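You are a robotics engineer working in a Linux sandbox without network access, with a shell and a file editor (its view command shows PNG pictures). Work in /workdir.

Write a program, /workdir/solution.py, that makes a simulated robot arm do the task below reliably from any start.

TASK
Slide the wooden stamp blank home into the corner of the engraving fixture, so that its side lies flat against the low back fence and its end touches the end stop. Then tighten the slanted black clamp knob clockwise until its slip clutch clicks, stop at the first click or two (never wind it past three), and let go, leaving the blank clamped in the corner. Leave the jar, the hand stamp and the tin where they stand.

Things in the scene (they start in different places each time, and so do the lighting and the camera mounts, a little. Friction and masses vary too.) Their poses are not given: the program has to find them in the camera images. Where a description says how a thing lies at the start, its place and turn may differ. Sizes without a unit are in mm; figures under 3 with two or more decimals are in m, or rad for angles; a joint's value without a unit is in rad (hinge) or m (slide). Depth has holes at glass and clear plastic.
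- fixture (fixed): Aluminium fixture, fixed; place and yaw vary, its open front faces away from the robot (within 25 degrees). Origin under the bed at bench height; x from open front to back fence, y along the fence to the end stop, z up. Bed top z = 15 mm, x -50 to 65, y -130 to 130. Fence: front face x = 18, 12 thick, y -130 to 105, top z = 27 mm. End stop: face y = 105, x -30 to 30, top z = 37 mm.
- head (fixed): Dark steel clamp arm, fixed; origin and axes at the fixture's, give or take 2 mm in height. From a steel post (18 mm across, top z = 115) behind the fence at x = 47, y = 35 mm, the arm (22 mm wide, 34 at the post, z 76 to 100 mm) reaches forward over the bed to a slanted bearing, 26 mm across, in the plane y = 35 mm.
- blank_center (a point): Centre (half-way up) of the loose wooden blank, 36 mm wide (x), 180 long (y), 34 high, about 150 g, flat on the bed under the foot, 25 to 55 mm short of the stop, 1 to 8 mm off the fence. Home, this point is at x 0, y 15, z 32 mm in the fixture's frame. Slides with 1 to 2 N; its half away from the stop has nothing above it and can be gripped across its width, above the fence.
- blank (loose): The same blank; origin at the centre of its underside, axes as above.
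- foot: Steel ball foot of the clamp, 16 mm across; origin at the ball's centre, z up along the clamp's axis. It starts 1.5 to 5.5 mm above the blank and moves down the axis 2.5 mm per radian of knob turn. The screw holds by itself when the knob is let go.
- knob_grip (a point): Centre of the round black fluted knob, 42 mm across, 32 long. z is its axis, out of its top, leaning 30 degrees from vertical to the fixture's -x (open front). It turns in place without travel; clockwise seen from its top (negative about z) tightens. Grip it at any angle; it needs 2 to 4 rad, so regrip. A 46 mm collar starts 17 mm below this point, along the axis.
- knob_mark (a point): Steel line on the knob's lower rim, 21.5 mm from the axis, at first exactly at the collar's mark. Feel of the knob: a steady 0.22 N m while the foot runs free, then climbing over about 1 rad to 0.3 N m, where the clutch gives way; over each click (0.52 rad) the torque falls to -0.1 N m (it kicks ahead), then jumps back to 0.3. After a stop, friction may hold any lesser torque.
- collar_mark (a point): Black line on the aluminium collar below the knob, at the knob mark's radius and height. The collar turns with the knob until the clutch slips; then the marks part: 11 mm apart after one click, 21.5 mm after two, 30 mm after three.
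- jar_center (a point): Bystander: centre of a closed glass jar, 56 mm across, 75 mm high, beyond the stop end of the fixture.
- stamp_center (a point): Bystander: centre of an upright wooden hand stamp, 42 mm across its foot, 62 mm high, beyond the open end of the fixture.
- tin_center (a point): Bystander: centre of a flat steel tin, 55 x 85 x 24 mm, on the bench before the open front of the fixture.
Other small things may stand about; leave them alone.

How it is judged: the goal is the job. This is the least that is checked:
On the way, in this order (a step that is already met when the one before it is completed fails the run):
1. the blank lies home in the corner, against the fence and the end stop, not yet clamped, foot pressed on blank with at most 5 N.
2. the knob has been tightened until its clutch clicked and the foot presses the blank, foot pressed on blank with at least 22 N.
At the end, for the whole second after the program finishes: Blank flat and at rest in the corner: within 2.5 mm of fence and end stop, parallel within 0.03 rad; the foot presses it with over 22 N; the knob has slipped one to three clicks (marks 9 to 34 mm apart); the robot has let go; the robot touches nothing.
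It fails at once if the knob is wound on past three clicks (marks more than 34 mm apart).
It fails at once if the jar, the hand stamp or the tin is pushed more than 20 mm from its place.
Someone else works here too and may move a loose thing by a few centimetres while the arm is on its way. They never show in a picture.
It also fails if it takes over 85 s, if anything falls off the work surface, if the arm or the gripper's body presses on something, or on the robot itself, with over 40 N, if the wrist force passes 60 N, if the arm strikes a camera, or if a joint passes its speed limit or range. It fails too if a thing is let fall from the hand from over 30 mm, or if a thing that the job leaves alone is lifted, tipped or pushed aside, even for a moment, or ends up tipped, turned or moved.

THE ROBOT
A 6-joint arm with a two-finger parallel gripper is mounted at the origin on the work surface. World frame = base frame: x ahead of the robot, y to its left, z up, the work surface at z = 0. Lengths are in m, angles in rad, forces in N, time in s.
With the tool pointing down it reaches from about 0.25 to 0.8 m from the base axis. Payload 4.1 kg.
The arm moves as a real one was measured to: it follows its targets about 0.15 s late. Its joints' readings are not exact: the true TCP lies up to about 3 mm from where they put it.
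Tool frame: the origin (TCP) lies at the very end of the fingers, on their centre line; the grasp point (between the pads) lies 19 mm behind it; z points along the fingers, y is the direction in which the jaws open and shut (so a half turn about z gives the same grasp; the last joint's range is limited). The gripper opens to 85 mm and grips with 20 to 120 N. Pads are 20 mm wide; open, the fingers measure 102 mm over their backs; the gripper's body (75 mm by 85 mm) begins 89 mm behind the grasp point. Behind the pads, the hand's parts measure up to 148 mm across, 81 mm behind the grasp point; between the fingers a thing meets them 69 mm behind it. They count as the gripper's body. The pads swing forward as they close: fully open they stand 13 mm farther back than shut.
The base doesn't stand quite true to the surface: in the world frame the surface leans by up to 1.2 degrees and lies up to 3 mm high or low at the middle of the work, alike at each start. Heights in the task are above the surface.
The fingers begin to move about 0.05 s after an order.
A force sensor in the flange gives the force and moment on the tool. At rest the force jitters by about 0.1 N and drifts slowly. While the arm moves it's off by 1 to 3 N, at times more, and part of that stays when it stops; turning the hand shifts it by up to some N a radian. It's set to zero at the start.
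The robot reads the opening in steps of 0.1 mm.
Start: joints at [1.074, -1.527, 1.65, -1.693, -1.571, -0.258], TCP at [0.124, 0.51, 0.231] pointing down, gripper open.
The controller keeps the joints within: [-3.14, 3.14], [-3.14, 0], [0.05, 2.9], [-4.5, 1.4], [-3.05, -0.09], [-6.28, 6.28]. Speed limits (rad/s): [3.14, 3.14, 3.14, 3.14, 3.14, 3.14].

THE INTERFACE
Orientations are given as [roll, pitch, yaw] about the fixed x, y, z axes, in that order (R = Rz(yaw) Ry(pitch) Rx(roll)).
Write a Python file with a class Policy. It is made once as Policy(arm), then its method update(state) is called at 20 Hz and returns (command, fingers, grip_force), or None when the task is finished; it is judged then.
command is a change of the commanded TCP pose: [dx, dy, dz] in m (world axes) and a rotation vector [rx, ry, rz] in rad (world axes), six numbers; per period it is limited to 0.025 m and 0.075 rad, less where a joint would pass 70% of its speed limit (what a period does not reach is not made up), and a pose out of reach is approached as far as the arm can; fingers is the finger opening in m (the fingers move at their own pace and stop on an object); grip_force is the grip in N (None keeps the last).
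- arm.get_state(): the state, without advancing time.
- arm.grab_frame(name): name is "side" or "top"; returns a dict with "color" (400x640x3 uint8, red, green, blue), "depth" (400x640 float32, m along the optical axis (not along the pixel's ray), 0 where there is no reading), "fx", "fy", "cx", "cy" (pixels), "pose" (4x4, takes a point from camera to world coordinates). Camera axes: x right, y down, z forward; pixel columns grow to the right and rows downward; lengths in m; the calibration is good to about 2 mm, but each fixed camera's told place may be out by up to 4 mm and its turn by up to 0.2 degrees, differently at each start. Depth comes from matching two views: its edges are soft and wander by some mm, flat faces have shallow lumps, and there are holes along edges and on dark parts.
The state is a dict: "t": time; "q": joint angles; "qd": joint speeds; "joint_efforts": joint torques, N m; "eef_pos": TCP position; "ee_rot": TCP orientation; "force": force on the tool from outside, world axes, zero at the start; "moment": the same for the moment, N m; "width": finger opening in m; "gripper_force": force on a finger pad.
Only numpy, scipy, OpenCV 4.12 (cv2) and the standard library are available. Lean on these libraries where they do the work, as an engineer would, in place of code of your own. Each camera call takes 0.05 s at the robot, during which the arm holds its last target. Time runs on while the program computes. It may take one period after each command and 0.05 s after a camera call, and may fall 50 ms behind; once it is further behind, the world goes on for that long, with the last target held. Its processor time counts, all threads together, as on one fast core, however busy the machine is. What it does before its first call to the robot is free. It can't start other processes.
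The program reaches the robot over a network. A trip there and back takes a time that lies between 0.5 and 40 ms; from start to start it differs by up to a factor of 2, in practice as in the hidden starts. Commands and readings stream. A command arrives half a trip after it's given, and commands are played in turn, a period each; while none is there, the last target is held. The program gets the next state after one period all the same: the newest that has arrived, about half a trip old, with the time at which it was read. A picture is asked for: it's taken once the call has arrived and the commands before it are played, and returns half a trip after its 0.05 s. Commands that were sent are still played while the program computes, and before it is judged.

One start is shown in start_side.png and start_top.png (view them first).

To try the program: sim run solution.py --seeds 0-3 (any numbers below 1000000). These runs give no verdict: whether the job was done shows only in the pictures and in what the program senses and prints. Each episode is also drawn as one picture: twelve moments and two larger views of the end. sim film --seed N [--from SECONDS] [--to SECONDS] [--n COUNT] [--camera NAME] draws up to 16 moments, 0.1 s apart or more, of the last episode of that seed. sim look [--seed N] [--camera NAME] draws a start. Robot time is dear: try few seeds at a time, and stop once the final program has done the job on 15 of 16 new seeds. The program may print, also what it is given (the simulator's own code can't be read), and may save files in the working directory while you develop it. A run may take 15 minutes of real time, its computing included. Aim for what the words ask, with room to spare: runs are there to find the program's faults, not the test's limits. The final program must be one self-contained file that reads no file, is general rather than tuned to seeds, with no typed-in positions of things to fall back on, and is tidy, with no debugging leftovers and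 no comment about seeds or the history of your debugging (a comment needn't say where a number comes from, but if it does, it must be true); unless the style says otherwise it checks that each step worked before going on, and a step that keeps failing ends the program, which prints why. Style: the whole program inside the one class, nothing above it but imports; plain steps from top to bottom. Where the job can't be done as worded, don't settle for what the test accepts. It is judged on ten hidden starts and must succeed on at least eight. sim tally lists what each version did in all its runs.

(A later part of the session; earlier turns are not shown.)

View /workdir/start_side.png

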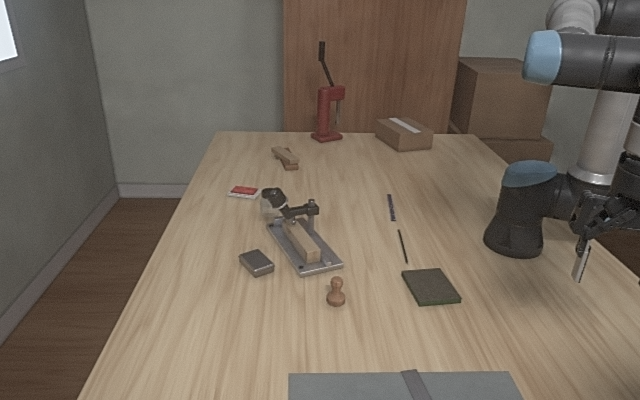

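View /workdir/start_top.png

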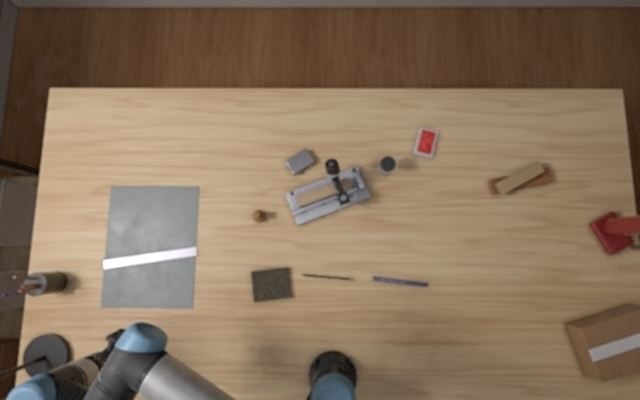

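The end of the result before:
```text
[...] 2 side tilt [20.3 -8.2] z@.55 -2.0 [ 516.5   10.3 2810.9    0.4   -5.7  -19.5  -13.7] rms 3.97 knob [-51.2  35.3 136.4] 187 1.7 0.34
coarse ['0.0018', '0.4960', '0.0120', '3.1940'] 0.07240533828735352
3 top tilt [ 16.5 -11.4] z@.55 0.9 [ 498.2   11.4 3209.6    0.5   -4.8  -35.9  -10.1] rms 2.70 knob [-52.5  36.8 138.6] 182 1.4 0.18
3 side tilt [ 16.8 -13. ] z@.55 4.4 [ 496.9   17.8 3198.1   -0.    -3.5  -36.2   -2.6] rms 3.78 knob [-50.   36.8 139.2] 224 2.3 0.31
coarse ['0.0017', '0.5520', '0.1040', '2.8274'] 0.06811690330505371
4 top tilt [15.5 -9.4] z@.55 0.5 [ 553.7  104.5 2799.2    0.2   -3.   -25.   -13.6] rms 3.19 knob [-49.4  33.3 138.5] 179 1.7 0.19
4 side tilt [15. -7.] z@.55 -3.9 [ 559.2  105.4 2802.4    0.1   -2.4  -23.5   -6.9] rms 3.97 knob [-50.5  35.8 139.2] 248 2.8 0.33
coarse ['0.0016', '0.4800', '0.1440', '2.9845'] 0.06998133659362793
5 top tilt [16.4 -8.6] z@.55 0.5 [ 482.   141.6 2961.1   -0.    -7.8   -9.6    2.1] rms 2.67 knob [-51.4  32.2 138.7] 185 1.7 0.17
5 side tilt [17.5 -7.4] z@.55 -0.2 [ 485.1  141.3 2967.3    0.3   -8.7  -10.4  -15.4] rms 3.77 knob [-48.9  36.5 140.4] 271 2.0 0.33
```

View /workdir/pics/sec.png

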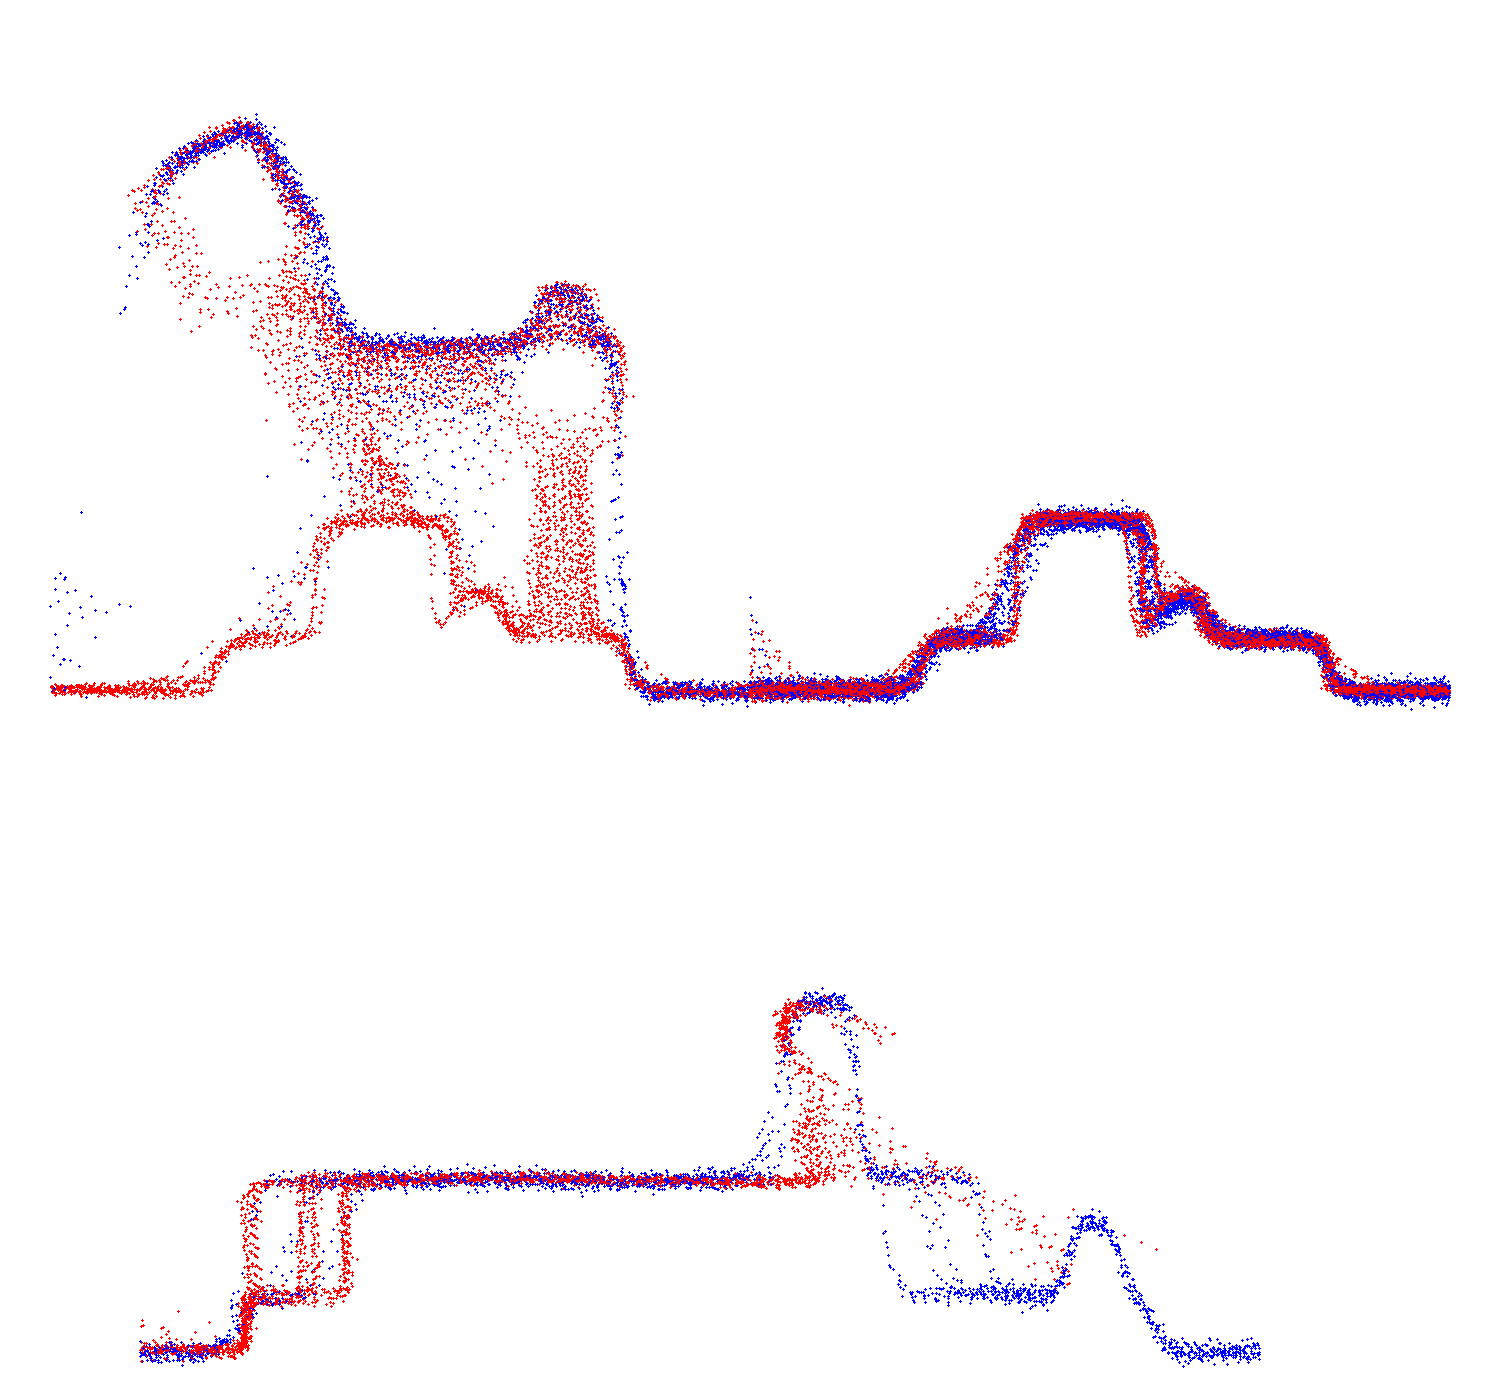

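```bash
cd /workdir; cat > solution.py <<'E'
import cv2
import numpy as np
from scipy.optimize import least_squares
from scipy.spatial.transform import Rotation


class Policy:
    DT = 0.05
    SOLIDS = 1e-3 * np.array([[-50, 65, -130, 130, -20, 15],
                              [18, 30, -130, 105, 0, 27],
                              [-30, 30, 105, 117, 0, 37],
                              [-25, 47, 24, 46, 76, 100],
                              [30, 64, 18, 52, 76, 100]])
    BLANK = 1e-3 * np.array([-18, 18, -90, 90, 0, 49])
    AXIS = np.array([-0.5, 0.0, np.sqrt(0.75)])

    def __init__(self, arm):
        self.arm = arm
        self.state = arm.get_state()
        self.pos = np.array(self.state["eef_pos"])
        self.rot = Rotation.from_euler("xyz", self.state["ee_rot"])
        self.fingers, self.grip = 0.085, 20.0
        self.zero = np.zeros(6)
        self.steps = self.job()
        self.tag = ''

    def update(self, state):
        self.state = state
        return next(self.steps, None)

    def job(self):
        self.find_fixture()
        F = self.frame
        down = F * Rotation.from_matrix([[0, -1, 0], [-1, 0, 0], [0, 0, -1]])
        b = self.blank
        g = np.array([b[0] - 0.002, b[1] - 0.055, 0.032])
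        self.fingers = 0.065
        self.tag = 'go'
        yield from self.move(self.world([g[0], g[1], 0.23]), down, 0.35)
        yield from self.move(self.world([g[0], g[1], 0.075]), down, 0.2)
        yield from self.tare()
        self.tag = 'down'
        yield from self.move(self.world(g), down, 0.05)
        yield from self.tare()
        self.tag = 'close'
        self.fingers = 0.0
        for _ in range(30):
            f = F.inv().apply(self.wrench()[:3])
            yield self.step(F.apply(f * 5e-6))
        self.tag = 'x'
        for _ in range(150):
            f = F.inv().apply(self.wrench()[:3])
            if f[0] < -6: break
            yield self.step(F.apply([0.0002, 0, f[2] * 5e-6]))
        self.tag = 'xh'
        yield from self.wait(0.6)
        self.tag = 'xb'
        yield from self.move(self.pos + F.apply([-0.0015, 0, 0]), down, 0.01)
        self.tag = 'y'
        y0 = self.pos.copy()
        for _ in range(250):
            f = F.inv().apply(self.wrench()[:3])
            if f[1] < -7: break
            far = np.linalg.norm(self.pos - y0) < 0.015 - b[1] - 0.007
            yield self.step(F.apply([0, 0.001 if far else 0.0002, f[2] * 5e-6]))
        self.tag = 'yh'
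        yield from self.wait(0.6)
        self.tag = 'x2'
        for _ in range(60):
            f = F.inv().apply(self.wrench()[:3])
            m = F.inv().apply(self.wrench()[3:])
            yield self.step(F.apply([np.clip((f[0] + 6) * 1e-5, -2e-4, 2e-4), (f[1] + 4) * 1e-5, f[2] * 5e-6]))
        self.tag = 'open'
        self.fingers = 0.065
        yield from self.wait(0.8)
        self.tag = 'up'
        yield from self.move(self.pos + [0, 0, 0.19], down, 0.2)
        axis = F.apply(self.AXIS)
        slant = F * Rotation.from_euler("y", -30, degrees=True) * F.inv() * down
        knob = self.world(self.knob)
        self.fingers = 0.07
        yield from self.move(knob + 0.07 * axis, slant, 0.15)
        yield from self.tare()
        self.tag = 'air'
        for _ in range(30):
            yield self.step(turn=axis * 0.05)
        yield from self.tare()
        self.tag = 'kdown'
        yield from self.move(knob - 0.010 * axis, self.rot, 0.06)
        yield from self.tare()
        self.tag = 'kclose'
        self.fingers = 0.0
        for i in range(40):
            if i == 25: self.grip = 50.
            yield self.step(self.wrench()[:3] * 1e-5)
        self.tag = 'turn'
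        peak = 0
        for i in range(220):
            tq = self.wrench()[3:] @ axis
            peak = max(peak, tq)
            if peak > 0.25 and tq < 0.05: break
            yield self.step(self.wrench()[:3] * 1e-5, -axis * 0.025)
        self.tag = 'more'
        for i in range(24):
            yield self.step(self.wrench()[:3] * 1e-5, -axis * 0.025)
        self.tag = 'hold'
        yield from self.wait(0.6)
        self.fingers = 0.075
        self.tag = 'rel'
        yield from self.wait(0.8)
        yield from self.move(self.pos + 0.07 * axis, self.rot, 0.1)

    def world(self, p):
        return self.origin + self.frame.apply(p)

    def wrench(self):
        return np.r_[self.state["force"], self.state["moment"]] - self.zero

    def step(self, shift=(0, 0, 0), turn=(0, 0, 0)):
        self.pos = self.pos + shift
        self.rot = Rotation.from_rotvec(turn) * self.rot
        return np.r_[shift, turn], self.fingers, self.grip

    def wait(self, seconds):
        for _ in range(round(seconds / self.DT)):
            yield self.step()

    def tare(self):
        yield from self.wait(0.35)
        readings = []
        for _ in range(4):
            yield self.step()
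            readings.append(self.wrench())
        self.zero = self.zero + np.mean(readings, axis=0)

    def move(self, pos, rot, speed):
        shift, turn = pos - self.pos, (rot * self.rot.inv()).as_rotvec()
        seconds = 1.57 * max(np.linalg.norm(shift) / speed, np.linalg.norm(turn) / 1.0, 0.2)
        for share in np.diff(0.5 - 0.5 * np.cos(np.linspace(0, np.pi, int(seconds / self.DT) + 2))):
            yield self.step(share * shift, share * turn)

    def cloud(self, camera, count=4):
        shots = [self.arm.grab_frame(camera) for _ in range(count)]
        depths = np.array([shot["depth"] for shot in shots])
        seen = (depths > 0).sum(axis=0)
        v, u = np.nonzero(seen >= count - 1)
        z, c = depths.sum(axis=0)[v, u] / seen[v, u], shots[0]
        p = np.c_[(u - c["cx"]) / c["fx"] * z, (v - c["cy"]) / c["fy"] * z, z]
        p = p @ c["pose"][:3, :3].T + c["pose"][:3, 3]
        return p[(p[:, 0] > 0.25) & (p[:, 0] < 0.9) & (abs(p[:, 1]) < 0.45) & (abs(p[:, 2] - 0.1) < 0.14)]

    def find_fixture(self):
        import sys; sys.path.insert(0, '/workdir')
        out = []
        for cam in ('top', 'side'):
            P = self.cloud(cam); c = self.plane(P)
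            if cam == 'top': co = self.coarse(P, c)
            R, o = self.fr(c, *co[1:]); Q = (P - o) @ R
            S = P[(abs(Q[:, 0] - .0075) < .072) & (abs(Q[:, 1]) < .145) & (Q[:, 2] < .065)]
            def res(p):
                R, o = self.fr(c, *p[:4]); return self.sdf((S - o) @ R, p[4:])
            r = least_squares(res, [*co[1:], 0, -.004, -.025, 0], loss='soft_l1', f_scale=.002, x_scale=[1, 1, 10, 1, 1, 1, 10], max_nfev=30)
            out.append(np.r_[c, r.x]); print(cam, np.round(r.x * 1e3, 1))
        m = np.mean(out, 0)
        R, self.origin = self.fr(m[:3], *m[3:7]); self.frame = Rotation.from_matrix(R)
        self.blank = m[7:]; self.knob = np.array([-.051, .035, .1385])

    def plane(s, P):
        P=P[::7];A=np.c_[P[:,:2],np.ones(len(P))]; c=np.array([0,0,np.median(P[:,2])])
        for t in(.015,.008,.005,.004):
            k=abs(A@c-P[:,2])<t; c=np.linalg.lstsq(A[k],P[k,2],rcond=None)[0]
        return c
    def coarse(self,P,c):
        h=P[:,2]-P[:,:2]@c[:2]-c[2]; s=.004
        H=np.zeros((170,230),np.float32); np.maximum.at(H,(((P[:,0]-.25)/s).astype(int),((P[:,1]+.45)/s).astype(int)),h)
        H=cv2.medianBlur(H,3)
        gx,gy=np.mgrid[-42:43,-42:43]*s; best=[]
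        for a in np.pi+np.radians(np.arange(-33,34,3)):
            x=gx*np.cos(a)+gy*np.sin(a); y=-gx*np.sin(a)+gy*np.cos(a); T=np.zeros_like(x,np.float32)
            for b in list(self.SOLIDS)+[[-.022,.014,-.115,.065,0,.049],[-.07,-.025,.014,.056,0,.15]]:
                k=(x>b[0])&(x<b[1])&(y>b[2])&(y<b[3]); T[k]=np.maximum(T[k],b[5])
            M=((abs(x-.0075)<.075)&(abs(y)<.145)).astype(np.float32)
            r=cv2.matchTemplate(np.sqrt(H),np.sqrt(T),cv2.TM_SQDIFF,mask=M); i,j=np.unravel_index(r.argmin(),r.shape)
            best.append((r.min()/M.sum(),.25+(i+42.5)*s,-.45+(j+42.5)*s,a))
        return min(best)
    def fr(s,c,x,y,a,dz=0):
        n=np.array([-c[0],-c[1],1]);n/=np.linalg.norm(n); ex=np.array([np.cos(a),np.sin(a),0]);ex-=n*(ex@n);ex/=np.linalg.norm(ex)
        return np.c_[ex,np.cross(n,ex),n],np.array([x,y,c@[x,y,1]+dz])
    def box(s,Q,b):
        d=np.maximum(b[0::2]-Q,Q-b[1::2]); return np.linalg.norm(np.maximum(d,0),axis=1)+np.minimum(d.max(1),0)
    def sdf(s,Q,bl):
        B=(Q-[bl[0],bl[1],0])@Rotation.from_euler('z',bl[2]).as_matrix()
        return np.min([s.box(Q,b) for b in s.SOLIDS]+[Q[:,2],s.box(B,s.BLANK)],0)
E
cp solution.py exp.py
cat > logtail.txt <<'E'


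import pickle
_u = Policy.update
def _upd(self, state):
    if not hasattr(self, 'L'): self.L = []
    r = _u(self, state)
    fr = self.steps.gi_frame; names = []; g = self.steps
    while g is not None and g.gi_frame is not None:
        names.append(g.gi_code.co_name); g = g.gi_yieldfrom
    self.L.append(dict(state, tag=getattr(self, 'tag', '/'.join(names[1:])), pos=self.pos.copy(), rot=self.rot.as_quat(), zero=self.zero.copy()))
    if r is None and hasattr(self, 'frame'):
        n = 'data/log%d.pkl' % int(self.origin[0] * 1e5)
        pickle.dump((self.L, self.origin, self.frame.as_quat()), open(n, 'wb')); print(n)
    return r
Policy.update = _upd
E
cat logtail.txt >> exp.py; sim run exp.py --seeds 1
cat > show.py <<'E'
import pickle,sys,numpy as np
from scipy.spatial.transform import Rotation as R
L,o,q=pickle.load(open(sys.argv[1],'rb')); F=R.from_quat(q).inv(); ax=np.array([-.5,0,.866])
a,b,st=map(float,sys.argv[2:5])
f=lambda v,p:' '.join(p%x for x in v)
for s in L[::int(st)]:
    if a<=s['t']<=b:
        w=np.r_[s['force'],s['moment']]-s['zero']
        print('%5.2f %-8s'%(s['t'],s['tag'][-16:]),'c',f(F.apply(s['pos']-o)*1e3,'%6.1f'),'| p',f(F.apply(s['eef_pos']-o)*1e3,'%6.1f'),'| F',f(F.apply(w[:3]),'%5.1f'),'| M',f(F.apply(w[3:]),'%5.2f'),'| T %6.3f q6 %6.3f w %.1f g %.0f'%(F.apply(w[3:])@ax,s['q'][5],s['width']*1e3,s['gripper_force']))
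E
```

```text
seed 1: ran (44.86 s, 0.28 s of it while the program computed)
  peaks (forces smoothed over 0.04 s; joint_speed as a share of its limit): {'wrist_N': 15.34, 'joint_speed': 0.37}
  printed:
    top [ 5.3770e+02  2.4300e+01  3.4969e+03  2.0000e-01 -5.2000e+00 -3.5800e+01
     -1.1000e+01]
    side [ 5.3910e+02  1.6500e+01  3.4865e+03  2.0000e-01 -6.1000e+00 -3.8600e+01
      1.0000e-01]
    data/log53837.pkl
seed 1 drawn, picture: /workdir/pics/film_7_1.png
1 run
```

```bash
cd /workdir; python3 show.py data/log53837.pkl 7 26 3
```

```bash
cd /workdir; python3 show.py data/log53837.pkl 26 45 2
```

View /workdir/pics/film_7_1.png

```text
 7.01 close    c   -7.6  -92.2   32.0 | p   -7.6  -92.2   32.0 | F   0.1   0.4  -0.0 | M -0.00  0.00  0.01 | T  0.007 q6 -1.964 w 65.0 g 0
 7.16 close    c   -7.6  -92.2   32.0 | p   -7.6  -92.2   32.0 | F  -0.0   0.2  -0.5 | M  0.00 -0.00 -0.00 | T -0.003 q6 -1.964 w 44.1 g 0
 7.31 close    c   -7.6  -92.2   32.0 | p   -7.7  -92.1   32.1 | F   0.4  -0.2   2.6 | M -0.09 -0.14  0.03 | T  0.073 q6 -1.964 w 34.8 g 21
 7.46 close    c   -7.6  -92.2   32.0 | p   -7.7  -92.2   32.2 | F   0.3   0.2   2.1 | M -0.08 -0.07  0.04 | T  0.069 q6 -1.964 w 34.8 g 21
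 7.61 close    c   -7.6  -92.2   32.1 | p   -7.7  -92.2   32.2 | F  -0.0  -0.1   1.3 | M -0.05  0.05  0.02 | T  0.045 q6 -1.964 w 34.8 g 20
 7.76 close    c   -7.6  -92.2   32.1 | p   -7.7  -92.2   32.2 | F  -0.2   0.3   0.5 | M -0.03  0.12  0.03 | T  0.043 q6 -1.964 w 34.8 g 20
 7.91 close    c   -7.6  -92.2   32.1 | p   -7.7  -92.1   32.2 | F  -0.6   0.3   0.4 | M -0.02  0.16  0.03 | T  0.038 q6 -1.964 w 34.8 g 20
 8.06 close    c   -7.6  -92.2   32.1 | p   -7.7  -92.1   32.2 | F  -0.2  -0.0   0.7 | M -0.02  0.16  0.03 | T  0.038 q6 -1.964 w 34.8 g 20
 8.21 close    c   -7.6  -92.2   32.1 | p   -7.7  -92.1   32.2 | F  -0.2   0.1   0.2 | M -0.02  0.16  0.04 | T  0.043 q6 -1.964 w 34.8 g 20
 8.36 close    c   -7.6  -92.2   32.1 | p   -7.7  -92.2   32.2 | F  -0.5   0.5   0.3 | M -0.02  0.17  0.03 | T  0.034 q6 -1.964 w 34.8 g 20
 8.51 x        c   -7.2  -92.2   32.1 | p   -7.7  -92.1   32.2 | F  -0.3   0.3   0.5 | M -0.02  0.16  0.04 | T  0.039 q6 -1.964 w 34.8 g 20
 8.66 x        c   -6.6  -92.2   32.1 | p   -7.5  -92.1   32.2 | F  -0.7   0.2  -0.3 | M -0.01  0.33  0.07 | T  0.062 q6 -1.964 w 34.8 g 20
 8.81 x        c   -6.0  -92.2   32.1 | p   -6.9  -92.1   32.2 | F  -1.1  -0.1  -0.3 | M -0.00  0.33  0.07 | T  0.059 q6 -1.965 w 34.8 g 20
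 8.96 x        c   -5.4  -92.2   32.1 | p   -6.3  -92.1   32.2 | F  -0.5  -0.1  -0.5 | M  0.00  0.27  0.06 | T  0.047 q6 -1.965 w 34.8 g 20
 9.11 x        c   -4.8  -92.2   32.1 | p   -5.7  -92.1   32.2 | F  -1.1   0.5  -0.3 | M  0.01  0.39  0.07 | T  0.055 q6 -1.966 w 34.8 g 20
 9.26 x        c   -4.2  -92.2   32.1 | p   -5.1  -92.1   32.2 | F  -1.1   0.1  -0.3 | M -0.01  0.31  0.06 | T  0.058 q6 -1.966 w 34.8 g 20
 9.41 x        c   -3.6  -92.2   32.1 | p   -4.5  -92.2   32.2 | F  -0.8  -0.1  -0.2 | M  0.01  0.29  0.06 | T  0.044 q6 -1.967 w 34.8 g 20
 9.56 x        c   -3.0  -92.2   32.1 | p   -3.9  -92.1   32.2 | F  -1.7   0.2  -0.1 | M  0.01  0.42  0.06 | T  0.051 q6 -1.967 w 34.8 g 20
 9.71 x        c   -2.4  -92.2   32.1 | p   -3.4  -92.2   32.2 | F  -2.3  -0.2  -1.0 | M -0.06  0.67  0.27 | T  0.259 q6 -1.968 w 34.8 g 20
 9.86 x        c   -1.8  -92.2   32.0 | p   -2.9  -92.2   32.2 | F  -3.5  -0.3  -1.4 | M -0.11  1.13  0.51 | T  0.492 q6 -1.968 w 34.8 g 20
10.01 x        c   -1.2  -92.2   32.0 | p   -2.4  -92.3   32.2 | F  -4.1  -0.9  -1.7 | M -0.33  1.32  0.59 | T  0.671 q6 -1.969 w 34.8 g 20
10.16 x        c   -0.6  -92.2   32.0 | p   -1.9  -92.4   32.2 | F  -4.7  -1.3  -1.3 | M -0.55  1.49  0.64 | T  0.828 q6 -1.970 w 34.8 g 20
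10.31 x        c   -0.0  -92.2   32.0 | p   -1.4  -92.5   32.2 | F  -5.8  -2.4  -1.1 | M -0.86  1.72  0.69 | T  1.029 q6 -1.970 w 34.8 g 20
10.46 xh       c    0.2  -92.2   32.0 | p   -0.8  -92.5   32.2 | F  -6.2  -3.0  -1.1 | M -0.91  1.88  0.77 | T  1.122 q6 -1.971 w 34.8 g 21
10.61 xh       c    0.2  -92.2   32.0 | p   -0.6  -92.6   32.3 | F  -7.2  -3.3  -1.2 | M -1.00  2.13  0.70 | T  1.109 q6 -1.971 w 34.8 g 21
10.76 xh       c    0.2  -92.2   32.0 | p   -0.6  -92.6   32.3 | F  -7.2  -3.2  -1.6 | M -1.00  2.22  0.71 | T  1.115 q6 -1.971 w 34.8 g 21
10.91 xh       c    0.2  -92.2   32.0 | p   -0.6  -92.6   32.3 | F  -7.6  -3.1  -1.5 | M -0.99  2.23  0.71 | T  1.115 q6 -1.971 w 34.8 g 21
11.06 xb       c   -0.1  -92.2   32.0 | p   -0.6  -92.6   32.3 | F  -7.5  -3.1  -1.6 | M -0.99  2.23  0.71 | T  1.111 q6 -1.971 w 34.8 g 21
11.21 xb       c   -1.0  -92.2   32.0 | p   -0.7  -92.6   32.3 | F  -5.8  -3.3  -0.7 | M -1.09  1.77  0.68 | T  1.136 q6 -1.971 w 34.8 g 21
11.36 y        c   -1.3  -91.2   32.0 | p   -1.2  -92.6   32.2 | F  -2.7  -3.1   1.7 | M -1.04  0.68  0.52 | T  0.969 q6 -1.970 w 34.8 g 21
11.51 y        c   -1.3  -88.2   32.0 | p   -1.6  -91.9   32.2 | F  -2.8  -3.6   0.9 | M -1.22  0.78  0.33 | T  0.890 q6 -1.971 w 34.8 g 21
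11.66 y        c   -1.3  -85.2   32.0 | p   -1.7  -89.4   32.2 | F  -2.2  -3.6   1.1 | M -1.15  0.73  0.31 | T  0.841 q6 -1.975 w 34.8 g 21
11.81 y        c   -1.3  -82.2   32.0 | p   -1.7  -86.5   32.2 | F  -2.1  -4.1   0.6 | M -1.13  0.78  0.33 | T  0.846 q6 -1.981 w 34.8 g 21
11.96 y        c   -1.3  -79.2   32.1 | p   -1.7  -83.5   32.2 | F  -2.6  -3.8   1.1 | M -1.14  0.80  0.33 | T  0.858 q6 -1.986 w 34.8 g 21
12.11 y        c   -1.3  -76.2   32.1 | p   -1.7  -80.5   32.2 | F  -2.4  -3.8   0.4 | M -1.12  0.83  0.35 | T  0.865 q6 -1.992 w 34.8 g 21
12.26 y        c   -1.3  -73.2   32.1 | p   -1.7  -77.5   32.2 | F  -2.6  -4.5   0.8 | M -1.14  0.86  0.36 | T  0.884 q6 -1.997 w 34.8 g 21
12.41 y        c   -1.3  -70.2   32.1 | p   -1.7  -74.5   32.2 | F  -2.3  -4.0   1.0 | M -1.14  0.88  0.37 | T  0.891 q6 -2.003 w 34.8 g 21
12.56 y        c   -1.3  -67.2   32.1 | p   -1.7  -71.5   32.2 | F  -3.0  -4.0   0.7 | M -1.13  0.90  0.37 | T  0.887 q6 -2.008 w 34.8 g 21
12.71 y        c   -1.3  -64.2   32.1 | p   -1.7  -68.5   32.3 | F  -2.7  -3.9   1.1 | M -1.12  0.92  0.39 | T  0.895 q6 -2.014 w 34.8 g 21
12.86 y        c   -1.3  -61.2   32.1 | p   -1.7  -65.5   32.3 | F  -2.8  -4.1   0.3 | M -1.11  0.96  0.39 | T  0.898 q6 -2.019 w 34.8 g 21
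13.01 y        c   -1.3  -58.2   32.1 | p   -1.7  -62.5   32.3 | F  -2.6  -3.4   0.6 | M -1.13  0.97  0.41 | T  0.919 q6 -2.024 w 34.8 g 21
13.16 y        c   -1.3  -55.2   32.1 | p   -1.7  -59.5   32.3 | F  -2.5  -4.1   0.4 | M -1.14  0.99  0.42 | T  0.929 q6 -2.030 w 34.8 g 21
13.31 y        c   -1.3  -52.2   32.1 | p   -1.7  -56.5   32.3 | F  -3.5  -4.3   0.4 | M -1.14  1.00  0.41 | T  0.929 q6 -2.035 w 34.8 g 21
13.46 y        c   -1.3  -49.2   32.2 | p   -1.7  -53.5   32.3 | F  -3.4  -4.1   0.6 | M -1.17  1.03  0.43 | T  0.954 q6 -2.040 w 34.8 g 21
13.61 y        c   -1.3  -46.2   32.2 | p   -1.8  -50.5   32.3 | F  -3.3  -4.0   0.2 | M -1.17  1.05  0.43 | T  0.962 q6 -2.046 w 34.8 g 21
13.76 y        c   -1.3  -45.6   32.2 | p   -1.8  -47.7   32.3 | F  -3.3  -4.3   0.4 | M -1.17  1.06  0.44 | T  0.964 q6 -2.051 w 34.8 g 21
13.91 y        c   -1.3  -45.0   32.2 | p   -1.8  -46.4   32.3 | F  -3.4  -4.2   0.0 | M -1.19  1.07  0.45 | T  0.987 q6 -2.053 w 34.8 g 21
14.06 y        c   -1.3  -44.4   32.2 | p   -1.8  -45.6   32.3 | F  -3.5  -4.5  -0.0 | M -1.21  1.07  0.45 | T  0.989 q6 -2.054 w 34.8 g 21
14.21 y        c   -1.3  -43.8   32.2 | p   -1.8  -45.0   32.3 | F  -3.4  -4.5   0.5 | M -1.21  1.07  0.44 | T  0.990 q6 -2.055 w 34.8 g 21
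14.36 y        c   -1.3  -43.2   32.2 | p   -1.8  -44.4   32.3 | F  -3.0  -4.5   0.4 | M -1.18  1.09  0.45 | T  0.980 q6 -2.056 w 34.8 g 21
14.51 y        c   -1.3  -42.6   32.2 | p   -1.8  -43.8   32.3 | F  -3.4  -4.7  -0.1 | M -1.18  1.09  0.46 | T  0.987 q6 -2.057 w 34.8 g 21
14.66 y        c   -1.3  -42.0   32.2 | p   -1.8  -43.2   32.3 | F  -3.3  -4.5   0.0 | M -1.20  1.10  0.46 | T  1.002 q6 -2.058 w 34.8 g 21
14.81 y        c   -1.3  -41.4   32.2 | p   -1.8  -42.6   32.3 | F  -3.4  -4.2  -0.0 | M -1.20  1.10  0.46 | T  0.995 q6 -2.060 w 34.8 g 21
14.96 y        c   -1.3  -40.8   32.2 | p   -1.8  -42.0   32.3 | F  -3.3  -4.5   0.1 | M -1.21  1.10  0.47 | T  1.015 q6 -2.061 w 34.8 g 21
15.11 y        c   -1.3  -40.2   32.2 | p   -1.8  -41.4   32.3 | F  -3.2  -4.0   0.1 | M -1.20  1.10  0.47 | T  1.010 q6 -2.062 w 34.8 g 21
15.26 y        c   -1.3  -39.6   32.2 | p   -1.8  -40.8   32.3 | F  -3.4  -4.3  -0.2 | M -1.20  1.10  0.46 | T  1.000 q6 -2.063 w 34.8 g 21
15.41 y        c   -1.3  -39.0   32.2 | p   -1.8  -40.2   32.3 | F  -3.4  -4.1   0.1 | M -1.20  1.12  0.46 | T  1.004 q6 -2.064 w 34.8 g 21
15.56 y        c   -1.3  -38.4   32.2 | p   -1.8  -39.6   32.3 | F  -3.2  -4.1   0.1 | M -1.20  1.12  0.46 | T  1.002 q6 -2.065 w 34.8 g 21
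15.71 y        c   -1.3  -37.8   32.2 | p   -1.8  -39.0   32.3 | F  -3.0  -4.5  -0.1 | M -1.20  1.13  0.48 | T  1.017 q6 -2.066 w 34.8 g 21
15.86 y        c   -1.3  -37.2   32.2 | p   -1.8  -38.4   32.3 | F  -3.0  -4.6   0.0 | M -1.21  1.12  0.47 | T  1.014 q6 -2.067 w 34.8 g 21
16.01 yh       c   -1.3  -37.0   32.2 | p   -1.8  -38.2   32.3 | F  -2.3  -8.5   2.4 | M -2.45  0.92  0.45 | T  1.616 q6 -2.068 w 34.8 g 21
16.16 yh       c   -1.3  -37.0   32.2 | p   -1.8  -38.2   32.3 | F  -2.2 -10.2   3.0 | M -2.91  0.83  0.42 | T  1.820 q6 -2.068 w 34.8 g 21
16.31 yh       c   -1.3  -37.0   32.2 | p   -1.8  -38.2   32.3 | F  -1.9 -10.4   3.3 | M -2.96  0.82  0.43 | T  1.855 q6 -2.068 w 34.8 g 21
16.46 yh       c   -1.3  -37.0   32.2 | p   -1.8  -38.2   32.3 | F  -1.9 -10.3   3.2 | M -2.97  0.82  0.44 | T  1.864 q6 -2.068 w 34.8 g 21
16.61 x2       c   -1.2  -37.1   32.2 | p   -1.8  -38.2   32.3 | F  -2.0 -10.5   3.3 | M -2.96  0.82  0.43 | T  1.853 q6 -2.069 w 34.8 g 21
16.76 x2       c   -1.1  -37.3   32.3 | p   -1.8  -38.2   32.3 | F  -3.0  -9.4   1.7 | M -2.71  1.14  0.44 | T  1.739 q6 -2.068 w 34.8 g 21
16.91 x2       c   -1.1  -37.4   32.3 | p   -1.7  -38.3   32.3 | F  -3.3  -8.3   0.5 | M -2.36  1.25  0.49 | T  1.604 q6 -2.068 w 34.8 g 21
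17.06 x2       c   -1.0  -37.5   32.3 | p   -1.6  -38.3   32.4 | F  -3.5  -7.0   0.3 | M -2.04  1.33  0.55 | T  1.492 q6 -2.068 w 34.8 g 21
17.21 x2       c   -0.9  -37.6   32.3 | p   -1.5  -38.3   32.4 | F  -3.8  -6.7  -0.4 | M -1.80  1.39  0.59 | T  1.412 q6 -2.068 w 34.8 g 21
17.36 x2       c   -0.9  -37.6   32.3 | p   -1.4  -38.3   32.4 | F  -4.3  -5.7  -0.5 | M -1.62  1.46  0.60 | T  1.331 q6 -2.068 w 34.8 g 21
17.51 x2       c   -0.8  -37.7   32.2 | p   -1.4  -38.3   32.4 | F  -4.4  -5.4  -1.2 | M -1.48  1.51  0.62 | T  1.278 q6 -2.068 w 34.8 g 21
17.66 x2       c   -0.7  -37.7   32.2 | p   -1.4  -38.3   32.4 | F  -4.3  -5.0  -1.1 | M -1.39  1.56  0.65 | T  1.254 q6 -2.068 w 34.8 g 21
17.81 x2       c   -0.7  -37.8   32.2 | p   -1.3  -38.3   32.4 | F  -4.7  -4.8  -0.7 | M -1.33  1.62  0.66 | T  1.231 q6 -2.068 w 34.8 g 21
17.96 x2       c   -0.7  -37.8   32.2 | p   -1.3  -38.3   32.4 | F  -4.8  -4.8  -1.3 | M -1.28  1.64  0.67 | T  1.221 q6 -2.068 w 34.8 g 21
18.11 x2       c   -0.6  -37.8   32.2 | p   -1.3  -38.3   32.4 | F  -5.1  -4.6  -0.9 | M -1.24  1.69  0.67 | T  1.202 q6 -2.068 w 34.8 g 21
18.26 x2       c   -0.6  -37.8   32.2 | p   -1.3  -38.3   32.4 | F  -5.2  -4.3  -1.0 | M -1.21  1.72  0.68 | T  1.188 q6 -2.068 w 34.8 g 21
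18.41 x2       c   -0.6  -37.8   32.2 | p   -1.3  -38.3   32.4 | F  -5.0  -4.1  -0.8 | M -1.19  1.74  0.69 | T  1.191 q6 -2.068 w 34.8 g 21
18.56 x2       c   -0.6  -37.8   32.1 | p   -1.2  -38.3   32.4 | F  -4.9  -4.1  -1.1 | M -1.18  1.77  0.70 | T  1.190 q6 -2.068 w 34.8 g 21
18.71 x2       c   -0.5  -37.8   32.1 | p   -1.2  -38.3   32.4 | F  -5.1  -4.0  -0.9 | M -1.15  1.80  0.70 | T  1.182 q6 -2.068 w 34.8 g 21
18.86 x2       c   -0.5  -37.8   32.1 | p   -1.2  -38.3   32.4 | F  -5.2  -3.9  -0.7 | M -1.13  1.82  0.70 | T  1.170 q6 -2.068 w 34.8 g 21
19.01 x2       c   -0.5  -37.8   32.1 | p   -1.2  -38.3   32.4 | F  -5.3  -3.9  -0.6 | M -1.11  1.84  0.70 | T  1.165 q6 -2.068 w 34.8 g 21
19.16 x2       c   -0.5  -37.8   32.1 | p   -1.2  -38.3   32.4 | F  -5.5  -4.0  -0.7 | M -1.10  1.86  0.71 | T  1.165 q6 -2.068 w 34.8 g 21
19.31 x2       c   -0.5  -37.8   32.1 | p   -1.2  -38.3   32.4 | F  -5.7  -3.6  -0.5 | M -1.09  1.88  0.70 | T  1.156 q6 -2.068 w 34.8 g 21
19.46 x2       c   -0.4  -37.8   32.1 | p   -1.2  -38.3   32.4 | F  -5.8  -3.8  -0.6 | M -1.08  1.90  0.70 | T  1.150 q6 -2.068 w 34.8 g 21
19.61 open     c   -0.4  -37.8   32.1 | p   -1.2  -38.3   32.3 | F  -5.5  -3.9  -0.4 | M -1.09  1.89  0.70 | T  1.152 q6 -2.068 w 34.8 g 21
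19.76 open     c   -0.4  -37.8   32.1 | p   -0.4  -37.8   32.1 | F   0.6  -0.2  -0.3 | M -0.00 -0.01  0.01 | T  0.013 q6 -2.067 w 55.7 g 0
19.91 open     c   -0.4  -37.8   32.1 | p   -0.4  -37.8   32.1 | F   0.7   0.1  -0.6 | M  0.01 -0.01  0.01 | T  0.004 q6 -2.067 w 65.0 g 0
20.06 open     c   -0.4  -37.8   32.1 | p   -0.4  -37.8   32.1 | F   0.7  -0.4  -0.3 | M  0.00 -0.01  0.00 | T -0.001 q6 -2.067 w 65.0 g 0
20.21 open     c   -0.4  -37.8   32.1 | p   -0.4  -37.8   32.1 | F   0.6  -0.1  -0.5 | M  0.01  0.00  0.01 | T  0.001 q6 -2.067 w 65.0 g 0
20.36 up       c   -0.4  -37.8   32.6 | p   -0.4  -37.8   32.1 | F   0.9  -0.4  -0.5 | M  0.01 -0.00  0.01 | T  0.004 q6 -2.067 w 65.0 g 0
20.51 up       c   -0.5  -37.7   40.3 | p   -0.4  -37.8   32.6 | F   0.2  -0.0  -0.7 | M  0.01 -0.01  0.01 | T  0.002 q6 -2.067 w 65.0 g 0
20.66 up       c   -0.7  -37.5   56.5 | p   -0.4  -37.8   38.3 | F   0.7   0.7  -1.3 | M  0.01 -0.01  0.00 | T -0.005 q6 -2.067 w 65.0 g 0
20.81 up       c   -1.0  -37.2   79.6 | p   -0.6  -37.6   52.0 | F   0.8   0.4  -1.3 | M  0.02 -0.01 -0.00 | T -0.011 q6 -2.067 w 65.0 g 0
20.96 up       c   -1.3  -36.9  107.3 | p   -1.0  -37.3   73.0 | F   0.5   0.2  -1.6 | M  0.01 -0.01  0.00 | T -0.006 q6 -2.067 w 65.0 g 0
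21.11 up       c   -1.6  -36.6  137.0 | p   -1.4  -36.9   99.2 | F   0.2  -0.2  -1.0 | M  0.01 -0.01  0.01 | T  0.001 q6 -2.067 w 65.0 g 0
21.26 up       c   -2.0  -36.2  165.7 | p   -1.8  -36.5  128.2 | F   0.4  -0.5  -1.3 | M  0.01 -0.01  0.01 | T  0.000 q6 -2.067 w 65.0 g 0
21.41 up       c   -2.2  -35.9  190.6 | p   -2.2  -36.1  157.1 | F   0.4   0.8  -0.6 | M  0.01 -0.01  0.00 | T -0.003 q6 -2.067 w 65.0 g 0
21.56 up       c   -2.5  -35.7  209.3 | p   -2.5  -35.8  183.0 | F   0.8   0.6  -0.5 | M  0.01 -0.01  0.00 | T  0.000 q6 -2.067 w 65.0 g 0
21.71 up       c   -2.6  -35.6  220.0 | p   -2.6  -35.6  203.5 | F   0.6  -0.0   0.3 | M  0.01 -0.00 -0.00 | T -0.004 q6 -2.067 w 65.0 g 0
21.86 up       c   -3.0  -35.2  222.0 | p   -2.7  -35.5  216.5 | F   0.6   0.0   0.2 | M  0.01 -0.00  0.01 | T  0.003 q6 -2.067 w 65.0 g 0
22.01 up       c   -8.2  -30.8  220.5 | p   -3.0  -35.2  221.1 | F   0.7  -0.0  -1.1 | M -0.01 -0.07  0.01 | T  0.016 q6 -2.067 w 70.0 g 0
22.16 up       c  -18.9  -21.7  217.6 | p   -6.8  -31.9  221.0 | F   0.8  -0.4  -0.6 | M -0.03 -0.05  0.01 | T  0.025 q6 -2.062 w 70.0 g 0
22.31 up       c  -33.5   -9.4  213.6 | p  -16.0  -24.1  218.7 | F   0.4   0.1  -1.0 | M -0.02  0.07  0.01 | T  0.018 q6 -2.049 w 70.0 g 0
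22.46 up       c  -49.7    4.3  209.1 | p  -29.5  -12.7  215.2 | F  -0.3   0.7  -0.9 | M  0.00  0.23  0.01 | T  0.002 q6 -2.031 w 70.0 g 0
22.61 up       c  -65.2   17.4  204.9 | p  -45.3    0.6  211.0 | F  -0.6   0.2  -0.9 | M  0.03  0.43 -0.00 | T -0.015 q6 -2.009 w 70.0 g 0
22.76 up       c  -77.4   27.7  201.5 | p  -61.0   13.8  206.6 | F  -0.5   0.5  -0.9 | M  0.04  0.64 -0.00 | T -0.025 q6 -1.986 w 70.0 g 0
22.91 up       c  -84.6   33.8  199.5 | p  -74.1   24.8  202.8 | F  -1.6   0.2  -2.3 | M  0.07  0.80 -0.00 | T -0.035 q6 -1.966 w 70.0 g 0
23.06 up       c  -86.0   35.0  199.1 | p  -82.5   31.9  200.0 | F  -1.2  -0.1  -2.8 | M  0.07  0.90  0.00 | T -0.031 q6 -1.952 w 70.0 g 0
23.21 up       c  -86.0   35.0  199.1 | p  -85.5   34.5  199.0 | F  -1.3   0.0  -2.7 | M  0.06  0.88 -0.00 | T -0.030 q6 -1.946 w 70.0 g 0
23.36 up       c  -86.0   35.0  199.1 | p  -85.9   34.9  199.0 | F  -0.8  -0.3  -2.5 | M  0.04  0.85 -0.02 | T -0.036 q6 -1.945 w 70.0 g 0
23.51 up       c  -86.0   35.0  199.1 | p  -86.0   35.0  199.1 | F  -0.8  -0.0  -2.4 | M  0.04  0.84 -0.02 | T -0.039 q6 -1.945 w 70.0 g 0
23.66 air      c  -86.0   35.0  199.1 | p  -86.0   35.0  199.1 | F   0.1   0.5  -0.0 | M  0.00  0.01 -0.01 | T -0.007 q6 -1.946 w 70.0 g 0
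23.81 air      c  -86.0   35.0  199.1 | p  -86.0   35.0  199.1 | F   0.1   0.5  -0.0 | M  0.01  0.01 -0.00 | T -0.008 q6 -2.018 w 70.0 g 0
23.96 air      c  -86.0   35.0  199.1 | p  -86.0   35.0  199.1 | F  -0.8  -1.0  -0.5 | M  0.01  0.00 -0.01 | T -0.013 q6 -2.154 w 70.0 g 0
24.11 air      c  -86.0   35.0  199.1 | p  -86.0   35.0  199.1 | F  -0.6  -1.6  -0.3 | M  0.01  0.01 -0.02 | T -0.024 q6 -2.301 w 70.0 g 0
24.26 air      c  -86.0   35.0  199.1 | p  -86.0   35.0  199.1 | F  -0.8  -1.8   0.2 | M  0.01  0.01 -0.03 | T -0.029 q6 -2.451 w 70.0 g 0
24.41 air      c  -86.0   35.0  199.1 | p  -86.0   35.0  199.1 | F  -1.0  -2.8  -0.9 | M  0.02  0.01 -0.05 | T -0.056 q6 -2.601 w 70.0 g 0
24.56 air      c  -86.0   35.0  199.1 | p  -86.0   35.0  199.1 | F  -0.4  -3.7  -0.5 | M  0.01  0.01 -0.06 | T -0.058 q6 -2.751 w 70.0 g 0
24.71 air      c  -86.0   35.0  199.1 | p  -86.0   35.0  199.1 | F  -0.8  -4.7  -0.7 | M  0.01  0.01 -0.07 | T -0.070 q6 -2.901 w 70.0 g 0
24.86 air      c  -86.0   35.0  199.1 | p  -86.0   35.0  199.1 | F  -0.7  -4.3   0.1 | M  0.02  0.00 -0.07 | T -0.071 q6 -3.051 w 70.0 g 0
25.01 air      c  -86.0   35.0  199.1 | p  -86.0   35.0  199.1 | F  -0.8  -4.6  -0.2 | M  0.02  0.00 -0.08 | T -0.081 q6 -3.201 w 70.0 g 0
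25.16 air      c  -86.0   35.0  199.1 | p  -86.0   35.0  199.1 | F  -0.3  -5.8   0.1 | M  0.02  0.00 -0.08 | T -0.084 q6 -3.351 w 70.0 g 0
25.31 air      c  -86.0   35.0  199.1 | p  -86.0   35.0  199.1 | F   0.1  -5.8   0.3 | M  0.01 -0.00 -0.09 | T -0.081 q6 -3.429 w 70.0 g 0
25.46 air      c  -86.0   35.0  199.1 | p  -86.0   35.0  199.1 | F   0.5  -6.0   0.1 | M  0.02  0.00 -0.09 | T -0.087 q6 -3.443 w 70.0 g 0
25.61 air      c  -86.0   35.0  199.1 | p  -86.0   35.0  199.1 | F   0.3  -6.3   0.2 | M  0.02  0.00 -0.10 | T -0.093 q6 -3.445 w 70.0 g 0
25.76 kdown    c  -85.5   35.0  198.3 | p  -86.0   35.0  199.1 | F   0.1   0.2   0.1 | M  0.01  0.00  0.01 | T  0.002 q6 -3.445 w 70.0 g 0
25.91 kdown    c  -84.0   35.0  195.7 | p  -85.6   35.0  198.4 | F  -0.2  -0.1  -0.1 | M -0.00  0.01 -0.00 | T -0.000 q6 -3.446 w 70.0 g 0
```

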